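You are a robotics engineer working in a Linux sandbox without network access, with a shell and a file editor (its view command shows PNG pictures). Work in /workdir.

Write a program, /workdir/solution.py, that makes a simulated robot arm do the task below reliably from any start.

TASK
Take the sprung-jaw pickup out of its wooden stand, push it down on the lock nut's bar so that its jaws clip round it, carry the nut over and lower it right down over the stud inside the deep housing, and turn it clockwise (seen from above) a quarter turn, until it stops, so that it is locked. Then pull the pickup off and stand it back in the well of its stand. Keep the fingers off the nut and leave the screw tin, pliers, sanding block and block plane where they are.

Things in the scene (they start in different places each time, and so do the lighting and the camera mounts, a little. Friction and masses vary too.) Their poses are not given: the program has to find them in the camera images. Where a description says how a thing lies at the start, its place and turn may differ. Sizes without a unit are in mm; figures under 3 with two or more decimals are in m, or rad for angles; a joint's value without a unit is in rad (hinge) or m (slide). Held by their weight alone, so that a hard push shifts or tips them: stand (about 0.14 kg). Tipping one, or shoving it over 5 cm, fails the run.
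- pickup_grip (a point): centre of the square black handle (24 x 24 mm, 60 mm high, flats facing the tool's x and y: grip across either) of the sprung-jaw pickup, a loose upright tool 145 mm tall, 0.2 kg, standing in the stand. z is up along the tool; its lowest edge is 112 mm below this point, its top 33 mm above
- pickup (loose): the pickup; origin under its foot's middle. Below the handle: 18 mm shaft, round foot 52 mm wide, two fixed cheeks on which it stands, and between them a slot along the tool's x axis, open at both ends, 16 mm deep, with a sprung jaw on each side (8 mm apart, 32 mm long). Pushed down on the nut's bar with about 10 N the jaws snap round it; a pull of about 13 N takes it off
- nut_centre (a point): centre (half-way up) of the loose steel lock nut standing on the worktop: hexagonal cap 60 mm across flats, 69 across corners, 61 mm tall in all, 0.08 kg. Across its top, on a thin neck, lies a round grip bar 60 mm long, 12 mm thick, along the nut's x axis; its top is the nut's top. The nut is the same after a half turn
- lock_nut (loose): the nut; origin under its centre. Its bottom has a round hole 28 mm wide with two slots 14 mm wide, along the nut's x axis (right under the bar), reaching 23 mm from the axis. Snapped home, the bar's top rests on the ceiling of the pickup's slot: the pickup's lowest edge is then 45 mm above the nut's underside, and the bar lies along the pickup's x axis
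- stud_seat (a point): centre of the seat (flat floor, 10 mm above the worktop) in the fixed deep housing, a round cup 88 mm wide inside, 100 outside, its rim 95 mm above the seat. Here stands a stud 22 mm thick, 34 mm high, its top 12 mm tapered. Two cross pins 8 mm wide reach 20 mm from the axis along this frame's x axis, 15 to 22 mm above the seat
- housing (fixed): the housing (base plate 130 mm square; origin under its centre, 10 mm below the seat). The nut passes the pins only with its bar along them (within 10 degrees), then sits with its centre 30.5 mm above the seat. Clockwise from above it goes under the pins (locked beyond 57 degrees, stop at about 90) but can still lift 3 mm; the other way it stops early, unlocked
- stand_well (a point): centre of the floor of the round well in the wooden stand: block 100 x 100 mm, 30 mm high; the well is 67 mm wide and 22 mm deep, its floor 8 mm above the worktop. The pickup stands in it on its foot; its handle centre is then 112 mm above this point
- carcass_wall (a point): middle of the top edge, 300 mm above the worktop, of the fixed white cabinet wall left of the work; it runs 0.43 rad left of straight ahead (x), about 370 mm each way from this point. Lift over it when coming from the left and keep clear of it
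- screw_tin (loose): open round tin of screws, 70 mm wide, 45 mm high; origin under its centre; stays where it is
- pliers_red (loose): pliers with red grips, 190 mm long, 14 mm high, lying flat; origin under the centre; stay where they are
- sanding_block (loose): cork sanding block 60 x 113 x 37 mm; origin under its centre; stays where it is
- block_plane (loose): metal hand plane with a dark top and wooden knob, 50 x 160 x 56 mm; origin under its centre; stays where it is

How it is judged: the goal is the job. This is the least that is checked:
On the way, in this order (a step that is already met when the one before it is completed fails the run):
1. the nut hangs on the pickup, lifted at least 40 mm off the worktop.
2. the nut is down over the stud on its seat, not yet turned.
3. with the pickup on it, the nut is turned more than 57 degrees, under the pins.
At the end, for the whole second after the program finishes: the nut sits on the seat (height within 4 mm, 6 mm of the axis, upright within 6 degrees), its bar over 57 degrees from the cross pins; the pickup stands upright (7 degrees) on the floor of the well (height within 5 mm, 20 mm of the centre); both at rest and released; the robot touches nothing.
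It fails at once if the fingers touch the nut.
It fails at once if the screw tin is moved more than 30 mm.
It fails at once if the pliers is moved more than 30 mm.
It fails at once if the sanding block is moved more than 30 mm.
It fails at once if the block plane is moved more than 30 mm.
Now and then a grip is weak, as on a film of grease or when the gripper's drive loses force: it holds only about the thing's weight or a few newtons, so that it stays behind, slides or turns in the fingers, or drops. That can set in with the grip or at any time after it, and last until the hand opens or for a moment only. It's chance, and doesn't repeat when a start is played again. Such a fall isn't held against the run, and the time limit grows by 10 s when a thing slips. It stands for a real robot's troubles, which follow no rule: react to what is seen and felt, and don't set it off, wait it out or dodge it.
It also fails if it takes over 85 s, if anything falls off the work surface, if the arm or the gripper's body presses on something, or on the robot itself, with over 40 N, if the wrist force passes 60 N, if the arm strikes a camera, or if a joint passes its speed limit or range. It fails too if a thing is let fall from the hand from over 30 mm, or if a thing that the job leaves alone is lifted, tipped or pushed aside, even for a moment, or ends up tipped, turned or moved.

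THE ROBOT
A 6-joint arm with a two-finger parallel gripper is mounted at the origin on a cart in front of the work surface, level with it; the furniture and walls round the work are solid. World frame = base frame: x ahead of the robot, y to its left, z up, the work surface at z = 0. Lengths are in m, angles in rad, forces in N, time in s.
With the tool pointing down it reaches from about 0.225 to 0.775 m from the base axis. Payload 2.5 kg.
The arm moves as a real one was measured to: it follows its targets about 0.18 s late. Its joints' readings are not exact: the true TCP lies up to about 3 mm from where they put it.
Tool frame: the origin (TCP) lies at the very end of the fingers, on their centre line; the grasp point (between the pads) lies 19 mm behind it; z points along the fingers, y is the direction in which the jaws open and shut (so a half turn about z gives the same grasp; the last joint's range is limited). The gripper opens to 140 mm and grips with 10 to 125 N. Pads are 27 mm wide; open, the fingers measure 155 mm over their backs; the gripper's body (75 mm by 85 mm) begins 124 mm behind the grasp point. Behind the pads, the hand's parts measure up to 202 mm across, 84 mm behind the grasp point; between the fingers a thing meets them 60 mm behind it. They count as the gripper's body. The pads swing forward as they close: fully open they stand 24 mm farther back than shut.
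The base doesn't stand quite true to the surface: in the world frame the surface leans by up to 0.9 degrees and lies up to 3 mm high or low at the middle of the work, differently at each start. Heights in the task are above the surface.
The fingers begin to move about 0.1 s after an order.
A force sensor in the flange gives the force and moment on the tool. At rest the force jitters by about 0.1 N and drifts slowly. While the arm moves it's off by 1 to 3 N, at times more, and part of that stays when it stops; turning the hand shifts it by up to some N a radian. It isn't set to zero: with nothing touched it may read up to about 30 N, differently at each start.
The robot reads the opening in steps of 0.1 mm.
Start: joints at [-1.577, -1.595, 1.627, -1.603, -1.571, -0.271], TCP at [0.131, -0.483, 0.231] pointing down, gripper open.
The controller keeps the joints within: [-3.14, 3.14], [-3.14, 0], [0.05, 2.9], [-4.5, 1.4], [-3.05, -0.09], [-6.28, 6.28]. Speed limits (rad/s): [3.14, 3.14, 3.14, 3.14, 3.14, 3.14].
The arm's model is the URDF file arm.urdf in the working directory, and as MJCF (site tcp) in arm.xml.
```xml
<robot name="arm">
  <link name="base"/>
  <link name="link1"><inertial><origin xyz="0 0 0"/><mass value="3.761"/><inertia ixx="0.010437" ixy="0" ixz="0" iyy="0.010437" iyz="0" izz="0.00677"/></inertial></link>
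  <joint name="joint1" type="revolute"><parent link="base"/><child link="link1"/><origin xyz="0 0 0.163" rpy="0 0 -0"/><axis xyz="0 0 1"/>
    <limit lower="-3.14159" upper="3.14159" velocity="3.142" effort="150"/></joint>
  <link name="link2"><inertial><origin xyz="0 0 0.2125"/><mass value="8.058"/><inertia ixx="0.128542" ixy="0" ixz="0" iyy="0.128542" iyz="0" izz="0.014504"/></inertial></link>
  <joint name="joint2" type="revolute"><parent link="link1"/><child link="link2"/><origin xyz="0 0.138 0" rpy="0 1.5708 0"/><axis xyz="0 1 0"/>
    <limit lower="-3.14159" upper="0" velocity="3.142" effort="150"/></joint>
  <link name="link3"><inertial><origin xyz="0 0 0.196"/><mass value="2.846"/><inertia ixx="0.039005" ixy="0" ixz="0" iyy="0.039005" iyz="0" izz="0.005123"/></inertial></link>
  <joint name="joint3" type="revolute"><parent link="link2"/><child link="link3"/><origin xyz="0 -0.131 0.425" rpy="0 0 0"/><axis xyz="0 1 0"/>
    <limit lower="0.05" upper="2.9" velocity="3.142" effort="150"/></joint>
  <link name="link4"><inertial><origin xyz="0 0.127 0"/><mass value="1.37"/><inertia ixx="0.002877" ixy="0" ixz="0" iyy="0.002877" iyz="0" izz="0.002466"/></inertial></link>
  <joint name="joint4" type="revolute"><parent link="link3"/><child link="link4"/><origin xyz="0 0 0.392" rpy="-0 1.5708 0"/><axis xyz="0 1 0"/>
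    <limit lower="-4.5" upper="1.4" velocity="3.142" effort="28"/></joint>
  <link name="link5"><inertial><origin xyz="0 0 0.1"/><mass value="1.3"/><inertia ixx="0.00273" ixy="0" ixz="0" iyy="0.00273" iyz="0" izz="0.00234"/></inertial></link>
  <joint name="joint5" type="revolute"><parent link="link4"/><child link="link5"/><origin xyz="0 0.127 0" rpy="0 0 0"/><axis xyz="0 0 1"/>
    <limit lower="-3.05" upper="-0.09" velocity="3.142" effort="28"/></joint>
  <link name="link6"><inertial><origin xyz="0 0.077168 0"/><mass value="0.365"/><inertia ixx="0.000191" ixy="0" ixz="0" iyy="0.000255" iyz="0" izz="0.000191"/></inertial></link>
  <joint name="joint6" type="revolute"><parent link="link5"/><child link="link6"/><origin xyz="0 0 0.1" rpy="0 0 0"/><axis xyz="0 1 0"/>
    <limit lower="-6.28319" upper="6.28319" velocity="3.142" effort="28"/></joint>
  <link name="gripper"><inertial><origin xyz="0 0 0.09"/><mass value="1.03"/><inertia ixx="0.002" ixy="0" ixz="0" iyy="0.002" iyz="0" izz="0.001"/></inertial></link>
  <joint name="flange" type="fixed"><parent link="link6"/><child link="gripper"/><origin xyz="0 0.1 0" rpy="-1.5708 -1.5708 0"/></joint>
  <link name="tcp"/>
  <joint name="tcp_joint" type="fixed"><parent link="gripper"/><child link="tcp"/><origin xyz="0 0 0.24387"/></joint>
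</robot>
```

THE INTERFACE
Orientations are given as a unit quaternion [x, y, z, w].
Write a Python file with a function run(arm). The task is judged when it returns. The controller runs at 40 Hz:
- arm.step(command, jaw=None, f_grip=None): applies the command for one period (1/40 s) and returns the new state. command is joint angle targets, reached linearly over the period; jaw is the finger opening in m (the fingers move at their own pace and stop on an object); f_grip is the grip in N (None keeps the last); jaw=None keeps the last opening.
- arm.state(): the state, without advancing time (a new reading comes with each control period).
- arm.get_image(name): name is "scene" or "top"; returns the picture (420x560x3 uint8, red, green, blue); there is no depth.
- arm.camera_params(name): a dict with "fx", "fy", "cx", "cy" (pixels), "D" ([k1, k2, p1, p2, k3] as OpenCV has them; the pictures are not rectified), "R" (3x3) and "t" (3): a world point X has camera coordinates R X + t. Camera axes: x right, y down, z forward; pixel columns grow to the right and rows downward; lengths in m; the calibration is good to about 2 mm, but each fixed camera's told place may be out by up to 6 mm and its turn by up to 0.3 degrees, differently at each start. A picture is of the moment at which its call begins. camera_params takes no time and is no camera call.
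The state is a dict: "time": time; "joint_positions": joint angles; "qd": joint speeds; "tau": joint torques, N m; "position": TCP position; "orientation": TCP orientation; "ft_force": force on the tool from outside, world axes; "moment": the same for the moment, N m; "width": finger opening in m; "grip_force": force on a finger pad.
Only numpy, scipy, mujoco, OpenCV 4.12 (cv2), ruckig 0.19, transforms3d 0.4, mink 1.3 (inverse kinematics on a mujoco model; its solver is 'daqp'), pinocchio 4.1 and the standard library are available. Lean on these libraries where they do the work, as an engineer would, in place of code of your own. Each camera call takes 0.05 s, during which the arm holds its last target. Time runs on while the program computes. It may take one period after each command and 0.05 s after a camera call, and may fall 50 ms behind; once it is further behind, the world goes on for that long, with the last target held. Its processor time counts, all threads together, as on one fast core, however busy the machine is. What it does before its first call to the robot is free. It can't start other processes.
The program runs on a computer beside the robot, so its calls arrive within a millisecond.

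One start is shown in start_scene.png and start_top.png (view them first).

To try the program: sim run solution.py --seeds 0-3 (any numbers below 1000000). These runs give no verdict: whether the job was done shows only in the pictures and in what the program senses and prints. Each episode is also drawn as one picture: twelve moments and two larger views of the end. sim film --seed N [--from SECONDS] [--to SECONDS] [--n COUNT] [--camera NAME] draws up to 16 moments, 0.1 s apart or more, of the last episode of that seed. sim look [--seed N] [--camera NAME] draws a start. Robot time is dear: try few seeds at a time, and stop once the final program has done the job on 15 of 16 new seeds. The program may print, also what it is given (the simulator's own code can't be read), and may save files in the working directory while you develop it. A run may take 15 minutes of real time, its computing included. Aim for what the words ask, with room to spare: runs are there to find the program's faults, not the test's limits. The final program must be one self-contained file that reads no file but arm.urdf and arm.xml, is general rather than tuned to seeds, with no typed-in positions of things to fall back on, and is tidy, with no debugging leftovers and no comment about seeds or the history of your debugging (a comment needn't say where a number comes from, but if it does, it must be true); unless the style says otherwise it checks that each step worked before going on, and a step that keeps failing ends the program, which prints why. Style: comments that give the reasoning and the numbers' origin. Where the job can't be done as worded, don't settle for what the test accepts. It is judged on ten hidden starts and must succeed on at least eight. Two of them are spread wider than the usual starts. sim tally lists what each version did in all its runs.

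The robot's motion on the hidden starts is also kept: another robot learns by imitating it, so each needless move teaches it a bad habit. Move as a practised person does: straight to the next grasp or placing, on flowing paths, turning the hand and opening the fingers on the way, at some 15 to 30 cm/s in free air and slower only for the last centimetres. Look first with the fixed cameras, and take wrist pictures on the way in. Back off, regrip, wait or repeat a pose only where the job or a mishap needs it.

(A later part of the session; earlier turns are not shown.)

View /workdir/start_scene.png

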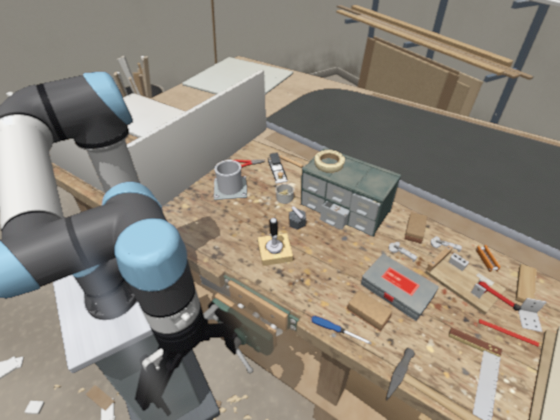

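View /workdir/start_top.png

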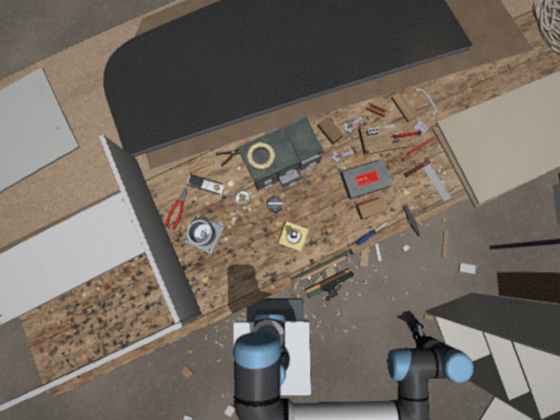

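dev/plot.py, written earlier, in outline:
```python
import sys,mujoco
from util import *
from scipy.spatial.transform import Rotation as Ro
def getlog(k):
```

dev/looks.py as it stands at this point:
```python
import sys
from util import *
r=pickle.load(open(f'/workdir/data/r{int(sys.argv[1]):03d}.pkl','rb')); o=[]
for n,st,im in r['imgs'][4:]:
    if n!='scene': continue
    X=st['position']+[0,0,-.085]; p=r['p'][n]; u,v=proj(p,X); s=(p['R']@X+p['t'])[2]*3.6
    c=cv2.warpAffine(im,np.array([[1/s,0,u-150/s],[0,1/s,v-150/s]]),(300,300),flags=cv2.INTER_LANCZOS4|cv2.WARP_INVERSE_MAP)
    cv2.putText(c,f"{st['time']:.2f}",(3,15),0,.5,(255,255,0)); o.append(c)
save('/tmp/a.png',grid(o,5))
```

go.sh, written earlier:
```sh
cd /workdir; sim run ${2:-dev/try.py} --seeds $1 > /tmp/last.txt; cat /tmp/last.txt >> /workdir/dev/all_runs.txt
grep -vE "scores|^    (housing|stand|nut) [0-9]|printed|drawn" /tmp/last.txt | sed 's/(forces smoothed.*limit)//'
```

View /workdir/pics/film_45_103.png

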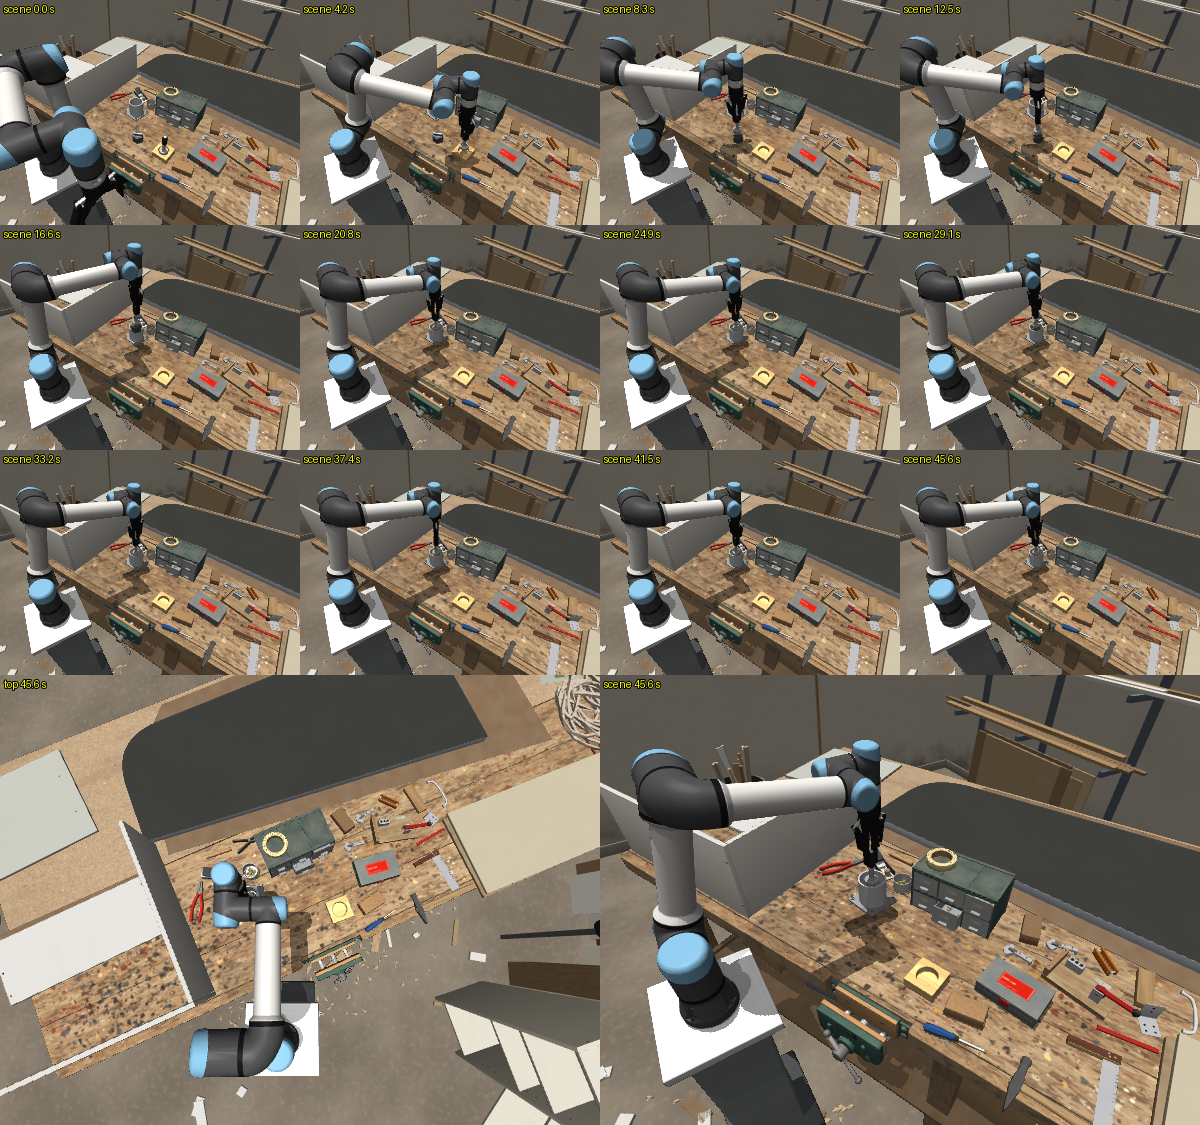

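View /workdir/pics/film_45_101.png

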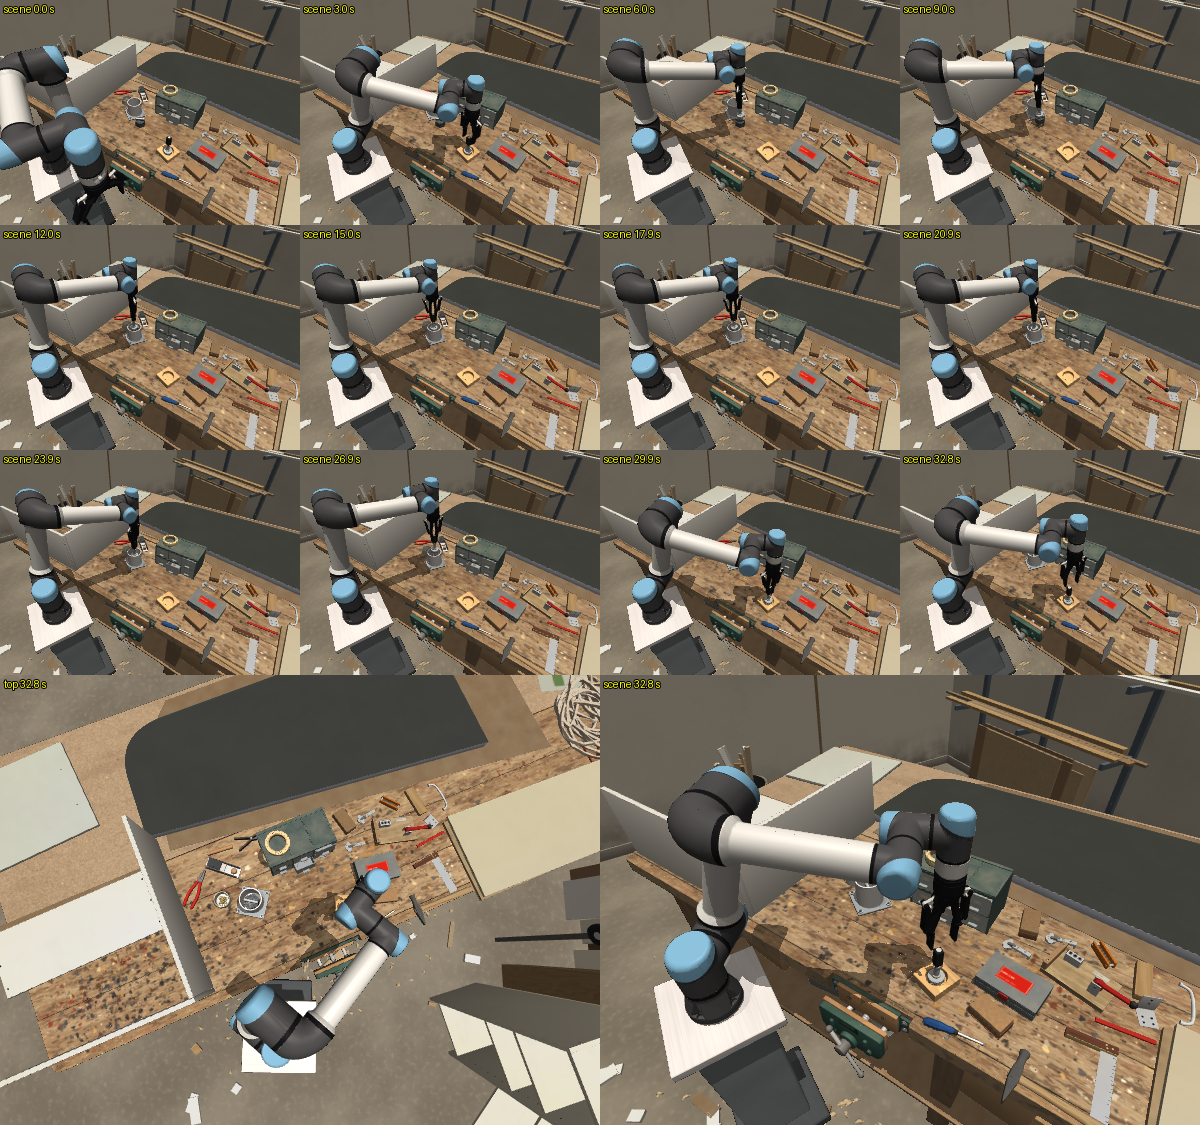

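```bash
cd /workdir/dev && export OPENBLAS_NUM_THREADS=1 && sh go.sh 103 && sh go.sh 100-101
```

```text
seed 103: ran (21.86 s, 0.28 s of it while the program computed)
  peaks : {'wrist_N': 24.57, 'joint_speed': 0.51}
    adjust 10.9 0.5
    pins 0.338
    {'housing': ([599.3, 143.7, 0.1], 14), 'stand': ([559.4, -254.5, -1.5], 20), 'pickup': ([558.2, -254.1, -1.5], 0), 'nut': ([483.8, -80.6, -0.8], -39)}
    0.43 grasp
      width 26.492 48.597
    3.53 clip_on
      look [ 0 -2] 1.479 slide -9.7
      slot 0.19
        innovation [1.3 0.2] [] state [ 0.1  0.  -0.1  0.2  0. ]
      look [0 0] 1.458 slide 0.0
        innovation [-0.4  0.2] [] state [-0.   0.2 -0.1  0.1 -0. ]
      snap 11.943 False 20.87
      refit [-0.3 -0.3] 2.138 0.552
    clip_on: the jaws missed the bar
    7.28 clip_on
      look [-1  0] 1.5 slide -0.1
        innovation [-3.4  0.4] [] state [-2.   1.1  0.9  2.3 -0.2]
      snap 15.569 False 22.93
      refit [-0.1 -0. ] -0.053 0.568
    clip_on: the jaws missed the bar
    10.43 clip_on
      look [0 0] 1.479 slide 0.0
        innovation [-0.3 -0.3] [] state [-2.   1.1  0.5  2.2 -0.2]
      snap 12.643 False 21.852
      refit [ 0.  -0.1] 0.83 0.565
    clip_on: the jaws missed the bar
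    13.81 clip_on
      look [ 0 -1] 1.467 slide -4.7
        innovation [-1.2 -0.6] [] state [-2.2  1.2 -0.   2.8 -0.3]
      snap 14.708 False 20.984
      refit [-0.1 -0.1] -0.529 0.56
    clip_on: the jaws missed the bar
    17.01 clip_on
      look [0 0] 1.453 slide 0.0
        innovation [-0.1  0.7] [] state [-2.2  1.2  0.5  2.5 -0.3]
      snap 12.556 False 23.593
      refit [-0.2 -0.1] 2.333 0.56
    clip_on: the jaws missed the bar
    Stopped: clip_on keeps failing: the jaws missed the bar
    log 28
1 run
seed 100: ran (26.55 s, 0.28 s of it while the program computed)
  peaks : {'wrist_N': 9.5, 'joint_speed': 0.61}
    adjust 3.6 0.5
    pins 0.557
    {'housing': ([569.2, -261.4, 0.6], 32), 'stand': ([491.5, 233.3, 0.4], -26), 'pickup': ([491.9, 237.5, 0.4], -23), 'nut': ([492.6, 81.8, 0.5], 63)}
    0.47 grasp
      width 22.94 48.489
    4.75 clip_on
      look [0 0] 1.397 slide 0.0
      slot 0.198
        innovation [-0.3 -3.3] [] state [-0.8 -2.3 -0.5  0.2 -0.1]
      look [1 1] 1.264 slide 5.4
        innovation [-0.9 -7.4] [] state [ 1.6 -5.1 -1.  -3.7  0.3]
      snap -0.915 True 10.004
    8.95 insert
      look [ 0 -1] 1.159 slide -4.8
        innovation [-0.7  0. ] [-1.9] state [ 1.1 -5.9 -0.2 -3.7  0.4]
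      look [-1 -1] 1.441 slide -3.9
        innovation [-0.1  2.3] [-1.9] state [ 0.9 -4.6  0.4 -3.7  0.4]
      nut 0.67
      seat 0.178 moved [-0.1  0.2]
    15.18 turn
      turned 98.91
    18.82 pull_off
      pull 6.418
    19.57 put_back
      look [ 0 -2] 1.43 slide -9.7
        innovation [ 1.2 -0.3] [] state [-0.1 -2.6 -0.4  0.2 -0. ]
      well -0.106
      standing [-0.  -1.2  0. ] 0.525 20.0 113.0
    Done: the nut is locked and the pickup stands in its well
    log 30
seed 101: ran (17.73 s, 0.21 s of it while the program computed)
  peaks : {'wrist_N': 9.7, 'joint_speed': 0.41}
    adjust 4.9 0.9
    pins 0.352
    {'housing': ([581.0, 136.7, -0.9], -11), 'stand': ([572.8, -283.9, 0.7], 5), 'pickup': ([569.6, -282.0, 0.7], 8), 'nut': ([555.5, 13.6, -0.4], -38)}
    0.41 grasp
      width 23.088 48.622
    3.53 clip_on
      look [ 0 -1] 1.72 slide -5.0
      slot 0.757
        innovation [1.5 1.4] [] state [ 0.   0.9 -0.1  0.3  0. ]
      look [ 0 -1] 0.74 slide -4.8
        surprise
        innovation [8.2 0.9] [] state [4.1 1.4 1.4 2.6 0.3]
      snap 0.727 True 12.872
    8.31 insert
      look [-1  1] 0.729 slide 4.7
        surprise
        innovation [-4.7 -4.7] [2.6] state [ 4.4  1.6 -5.4  0.9  0.3]
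      look [ 0 -1] 1.564 slide -4.4
        innovation [-0.9  2.1] [0.5] state [ 3.4  2.1 -4.6  1.1  0.4]
      nut 0.606
      seat -4.637 moved [0.1 2.5]
    14.41 turn
      turned 10.703
    turn: the nut jammed after 11 degrees
    16.38 insert
    Traceback (most recent call last):
      File "/workdir/dev/try.py", line 1296, in run
        try: _run(r)
             ~~~~^^^
      File "/workdir/dev/try.py", line 1255, in run
        Job(arm).run()
        ~~~~~~~~~~~~^^
      File "/workdir/dev/try.py", line 891, in run
        step()
        ~~~~^^
      File "/workdir/dev/try.py", line 1139, in insert
        self.lift_off(0.045)  # about 10 pixels, so a pickup that stays behind cannot be overlooked
        ~~~~~~~~~~~~~^^^^^^^
      File "/workdir/dev/try.py", line 1028, in lift_off
        hand.rise(self.foot.height_for(self.rest[2] + height), 0.15, end_speed=0.06)
        ~~~~~~~~~^^^^^^^^^^^^^^^^^^^^^^^^^^^^^^^^^^^^^^^^^^^^^^^^^^^^^^^^^^^^^^^^^^^
      File "/workdir/dev/try.py", line 712, in rise
        self.travel(self.xy, self.yaw, z, speed=speed, end_speed=end_speed)
        ~~~~~~~~~~~^^^^^^^^^^^^^^^^^^^^^^^^^^^^^^^^^^^^^^^^^^^^^^^^^^^^^^^^
      File "/workdir/dev/try.py", line 693, in travel
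        there = self.level.advance(self.motion[:, :3], [*xy, yaw] if crossing else start, level_limits)
      File "/workdir/dev/try.py", line 597, in advance
        result = self.generator.update(i, o)
    ruckig.RuckigError: 
    [ruckig] error in step 2 in dof: 2 for t sync: 0.000000 input: 
    inp.synchronization = Synchronization.Phase
    inp.current_position = [0.5764576788656723, 0.1371485054432857, -0.1844459254899221]
    inp.current_velocity = [-4.235164736271502e-22, 0, 2.220446049250313e-16]
    inp.current_acceleration = [0, 0, 0]
    inp.target_position = [0.5764576788656723, 0.1371485054432857, -0.1844459254899221]
    inp.target_velocity = [0, 0, 0]
    inp.target_acceleration = [0, 0, 0]
    inp.max_velocity = [0.1060660171779821, 0.1060660171779821, 1.6]
    inp.max_acceleration = [0.7071067811865476, 0.7071067811865476, 5]
    inp.max_jerk = [4.242640687119286, 4.242640687119286, 30]
    inp.max_position = [inf, inf, inf]
    inp.min_position = [-inf, -inf, -inf]
    
    
    log 29
2 run
```

```bash
cd /workdir/dev && export OPENBLAS_NUM_THREADS=1 && python3 - <<'E'
from plot import *
for k in (27,28):
    r,L=getlog(k); i=np.argmax(L['g']>20); print(k,np.round(L['w'][i-3:i+40]*1e3,1),np.round(L['w'][i::40][:18]*1e3,1))
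E
python3 plot.py 29 5 18; python3 looks.py 29; cp /tmp/a.png /tmp/b.png; python3 looks.py 30; python3 -c "
import cv2,numpy as np
cv2.imwrite('/tmp/b.png',np.vstack([cv2.imread('/tmp/b.png'),cv2.imread('/tmp/a.png')[:300]]))"; python3 looks.py 28; python3 -c "
import cv2,numpy as np
cv2.imwrite('/tmp/b.png',np.vstack([cv2.imread('/tmp/b.png'),cv2.imread('/tmp/a.png')[:300]]))"
```

View /tmp/p.png

View /tmp/b.png

```text
27 [41.6 35.4 29.2 25.2 25.  25.  25.  25.  25.  25.  25.  22.9 22.9 23.2
 23.7 23.8 23.8 23.8 23.8 23.8 23.8 23.8 23.8 23.8 23.8 23.8 23.8 23.8
 23.8 23.8 23.8 23.8 23.8 23.8 23.8 23.8 23.8 23.8 23.8 23.8 23.8 23.8
 23.8] [25.2 23.8 22.9 22.9 22.9 22.9 23.7 22.9 21.3 21.3 21.3 21.3 21.3 40.
 22.9 22.9 23.7 24.3]
28 [41.6 35.4 29.2 26.5 26.5 26.5 26.5 26.5 26.5 26.5 26.5 26.3 26.3 26.3
 26.3 26.3 26.3 26.3 26.3 26.3 26.3 26.3 26.3 26.3 26.3 26.3 26.3 26.3
 26.3 26.3 26.3 26.3 26.3 26.3 26.3 26.3 26.3 26.3 26.3 26.3 26.3 26.3
 26.3] [26.5 26.3 26.3 26.3 26.3 26.3 26.5 26.3 26.3 26.3 26.3 26.3 26.3 26.3
 26.3 26.3 26.3]
```

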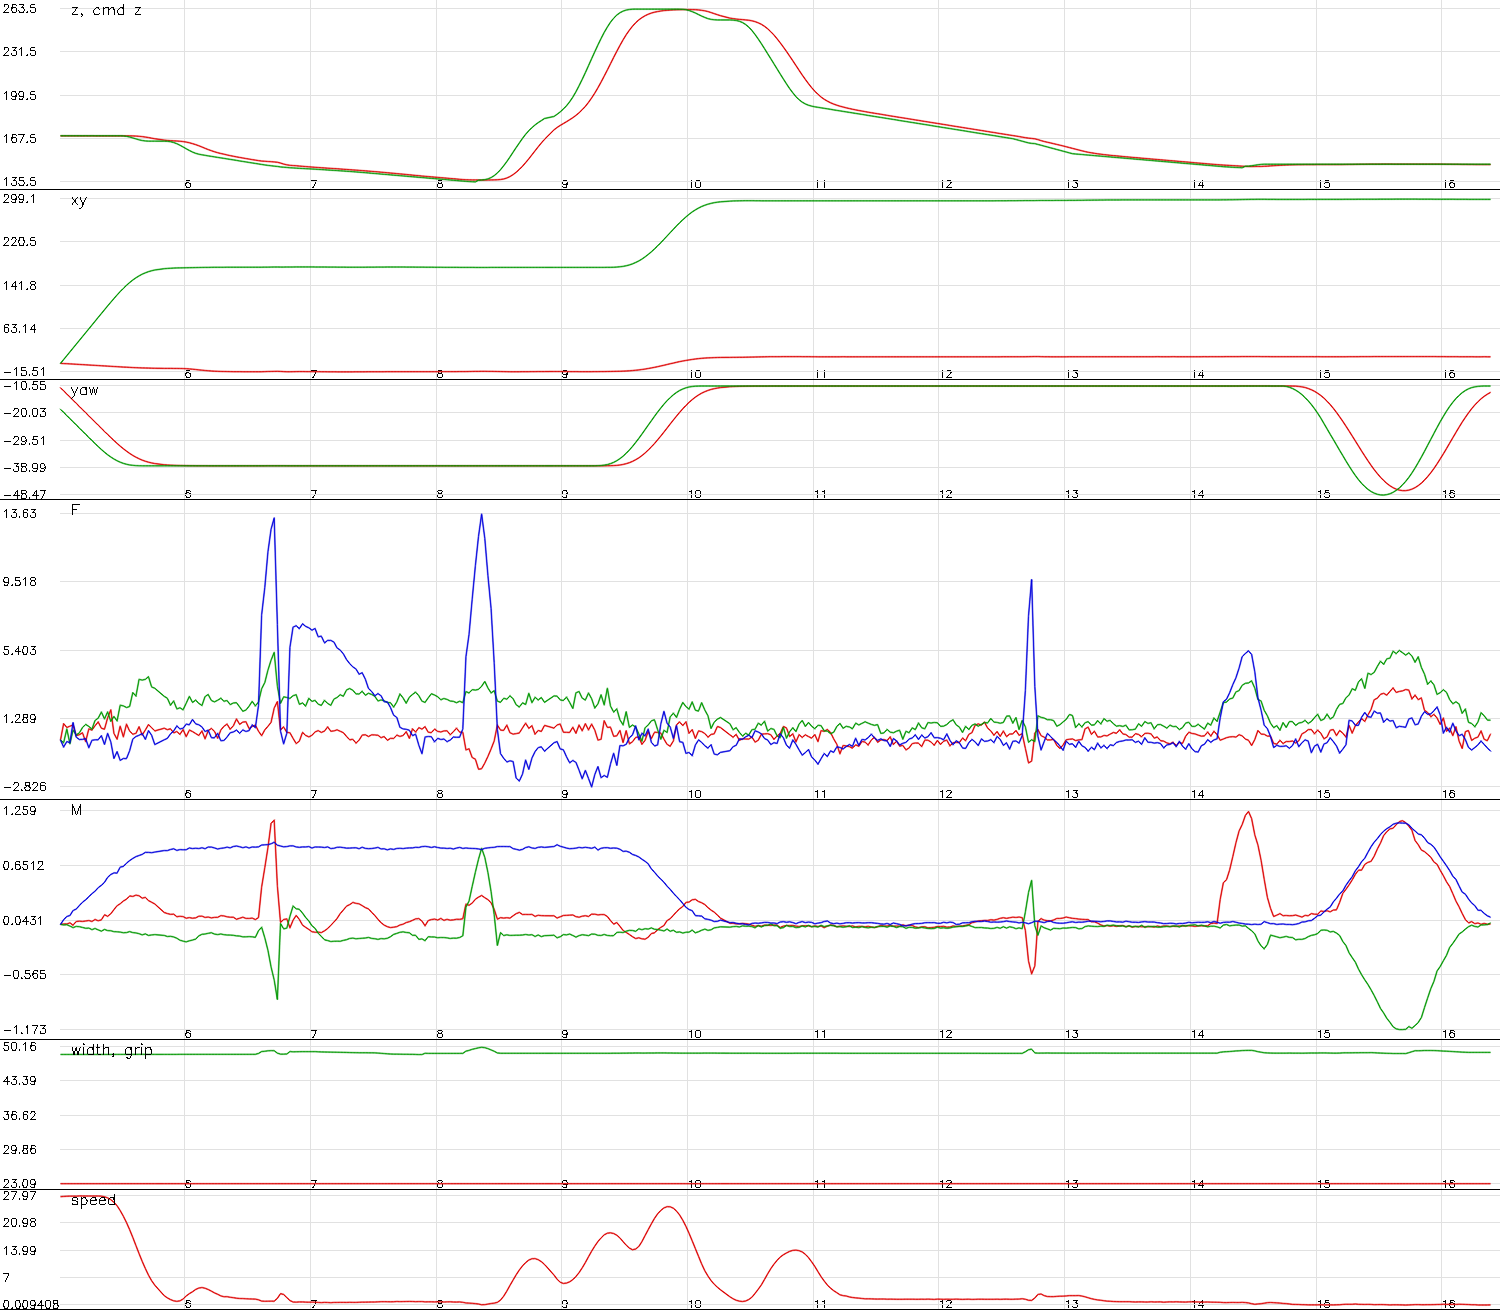

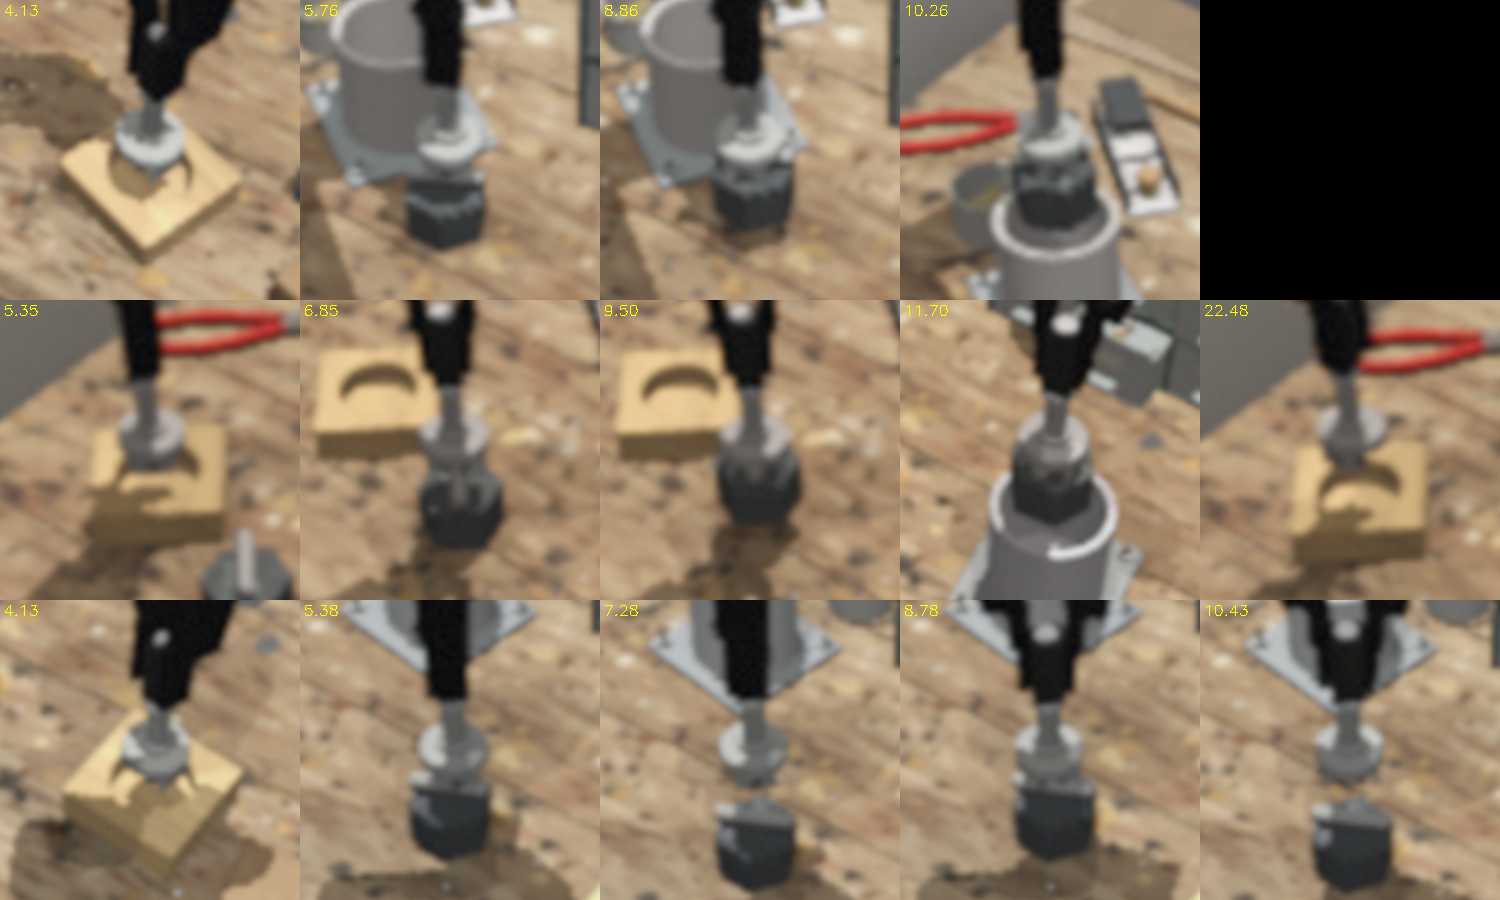

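```bash
cd /workdir/dev && export OPENBLAS_NUM_THREADS=1 && cat > t28.py <<'E'
from plot import *
o=[]
for k in (10,11,12,13,14,15,17,19,20,21,22,24,25,26,30,29):
    r,L=getlog(k); t=L['t']; z=L['p'][:,2]; dy=np.diff(L['cy'],prepend=L['cy'][0])
    s=(dy<-1e-4)&(z<.16)&(z>.135)&(t>11); i=np.flatnonzero(s); i=max(np.split(i,np.flatnonzero(np.diff(i)>1)+1),key=len); i=np.arange(i[0]-2,i[-1]+5)
    a=np.degrees(L['yaw'][i[0]]-L['yaw'][i]); a=np.maximum.accumulate(a)+np.arange(len(a))*1e-6
    Y=np.c_[L['M'][i,2]-L['M'][i[0],2],L['tau'][i,5]-np.median(L['tau'][i,5])]
    W,H=500,200; im=np.full((H,W,3),255,np.uint8)
    for x in (60,70,80,90,100): cv2.line(im,(int(x*4.7),0),(int(x*4.7),H),(220,)*3)
    for y,c in zip(Y.T,[(220,0,0),(0,0,220)]):
        lo,hi=y.min(),y.max(); cv2.polylines(im,[np.int32(np.c_[a*4.7,H-5-(y-lo)/(hi-lo)*(H-10)])],False,c)
    cv2.putText(im,f'{k} Mz {np.ptp(Y[:,0]):.2f} tau {np.ptp(Y[:,1]):.2f}',(5,15),0,.5,(0,0,0)); im[-1]=0; im[:,-1]=0; o.append(im)
save('/tmp/p.png',grid(o,3))
E
python3 t28.py
```

View /tmp/p.png

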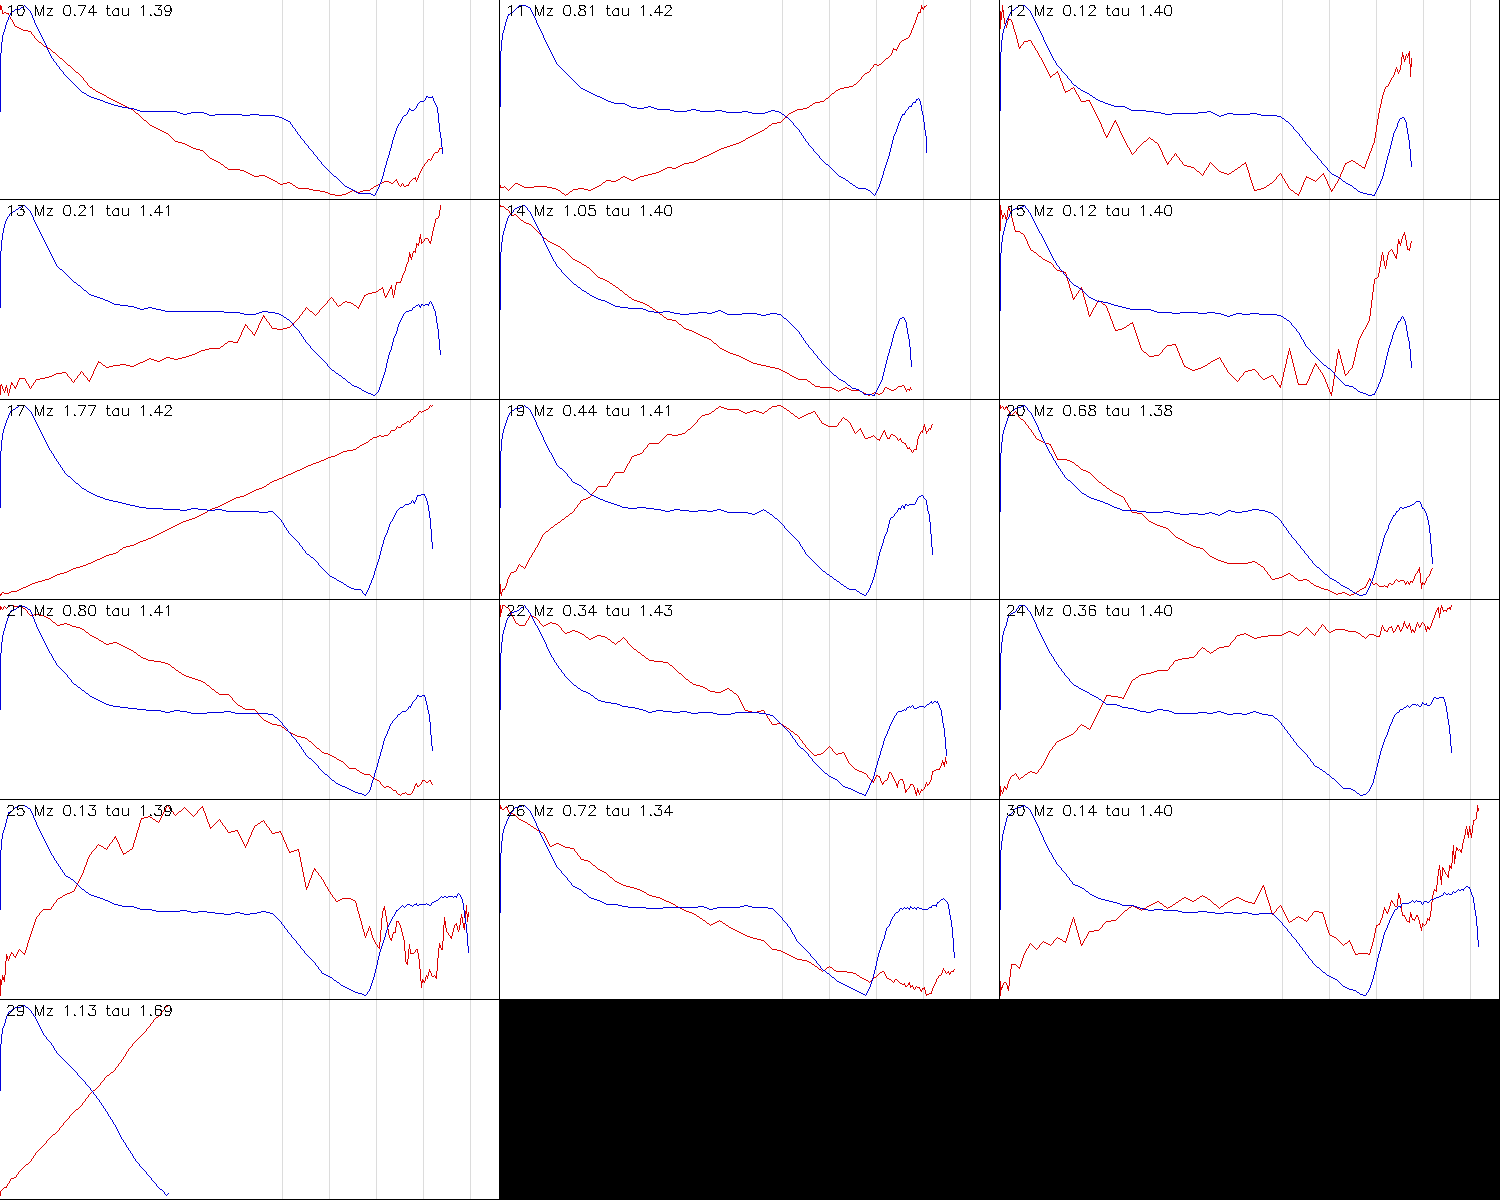

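```bash
cd /workdir/dev && export OPENBLAS_NUM_THREADS=1 && cat > t29.py <<'E'
from plot import *
o=[]; D=[]
for k in (10,11,13,14,15,17,19,20,21,22,24,25,26,30,29):
    r,L=getlog(k); t=L['t']; z=L['p'][:,2]; dy=np.diff(L['cy'],prepend=L['cy'][0]); qd=np.array([s['qd'][5] for s in r['log']]); q=np.array([s['joint_positions'][5] for s in r['log']])
    s=(dy<-1e-4)&(z<.16)&(z>.135)&(t>11); i=np.flatnonzero(s); i=max(np.split(i,np.flatnonzero(np.diff(i)>1)+1),key=len); i=np.arange(i[0]-2,i[-1]+25)
    a=np.degrees(L['yaw'][i[0]]-L['yaw'][i]); X=np.c_[(qd[i]-qd[i-1])*40,(qd[i-1]-qd[i-2])*40,qd[i],np.ones(len(i))]; y=L['tau'][i,5]
    m=(a<80)&(np.arange(len(i))>5)&(np.arange(len(i))<len(i)-25)
    c=np.linalg.lstsq(X[m],y[m],rcond=None)[0]; print(k,np.round(c,3),np.std(X[m]@c-y[m]).round(4),'rest',y[:2].round(3)); D.append((k,a,X,y,m))
c=np.linalg.lstsq(np.vstack([d[2][d[4]] for d in D]),np.hstack([d[3][d[4]] for d in D]),rcond=None)[0]; print(c)
for k,a,X,y,m in D:
    y=y-X@c; W,H=500,200; im=np.full((H,W,3),255,np.uint8)
    for x in (60,70,80,90,100): cv2.line(im,(int(x*4.7),0),(int(x*4.7),H),(220,)*3)
    for v in (0,.05,.1): cv2.line(im,(0,int(150-v*1000)),(W,int(150-v*1000)),(220,)*3)
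    cv2.polylines(im,[np.int32(np.c_[a*4.7,150-y*1000])],False,(0,0,220))
    cv2.putText(im,f'{k}',(5,15),0,.5,(0,0,0)); im[-1]=0; im[:,-1]=0; o.append(im)
save('/tmp/p.png',grid(o,3))
E
python3 t29.py
```

View /tmp/p.png

```text
10 [ 0.276 -0.068 -0.038  0.012] 0.0109 rest [-0.005 -0.01 ]
11 [ 0.278 -0.068 -0.033  0.003] 0.0097 rest [ 0.002 -0.001]
13 [ 0.285 -0.077 -0.033  0.004] 0.011 rest [0.004 0.004]
14 [ 0.285 -0.075 -0.029 -0.   ] 0.0103 rest [0.012 0.006]
15 [ 0.284 -0.075 -0.034  0.006] 0.013 rest [-0.005 -0.006]
17 [ 0.282 -0.074 -0.033  0.004] 0.014 rest [-0.013 -0.003]
19 [ 0.288 -0.079 -0.032  0.004] 0.0111 rest [0.011 0.001]
20 [ 0.282 -0.08  -0.04   0.023] 0.0142 rest [-0.008 -0.002]
21 [ 0.28  -0.072 -0.035  0.004] 0.0116 rest [-0.001 -0.007]
22 [ 0.28  -0.072 -0.04   0.012] 0.0123 rest [-0.004  0.009]
24 [ 0.27  -0.063 -0.04   0.012] 0.0126 rest [-0.005  0.003]
25 [ 0.275 -0.068 -0.04   0.011] 0.013 rest [-0.011 -0.005]
26 [ 0.31  -0.115 -0.004  0.023] 0.0168 rest [0.002 0.009]
30 [ 0.276 -0.068 -0.036  0.007] 0.0112 rest [-0.007  0.012]
29 [ 0.256 -0.051 -0.056  0.034] 0.0114 rest [0.008 0.005]
[ 0.27989794 -0.07306292 -0.03507991  0.01104143]
```

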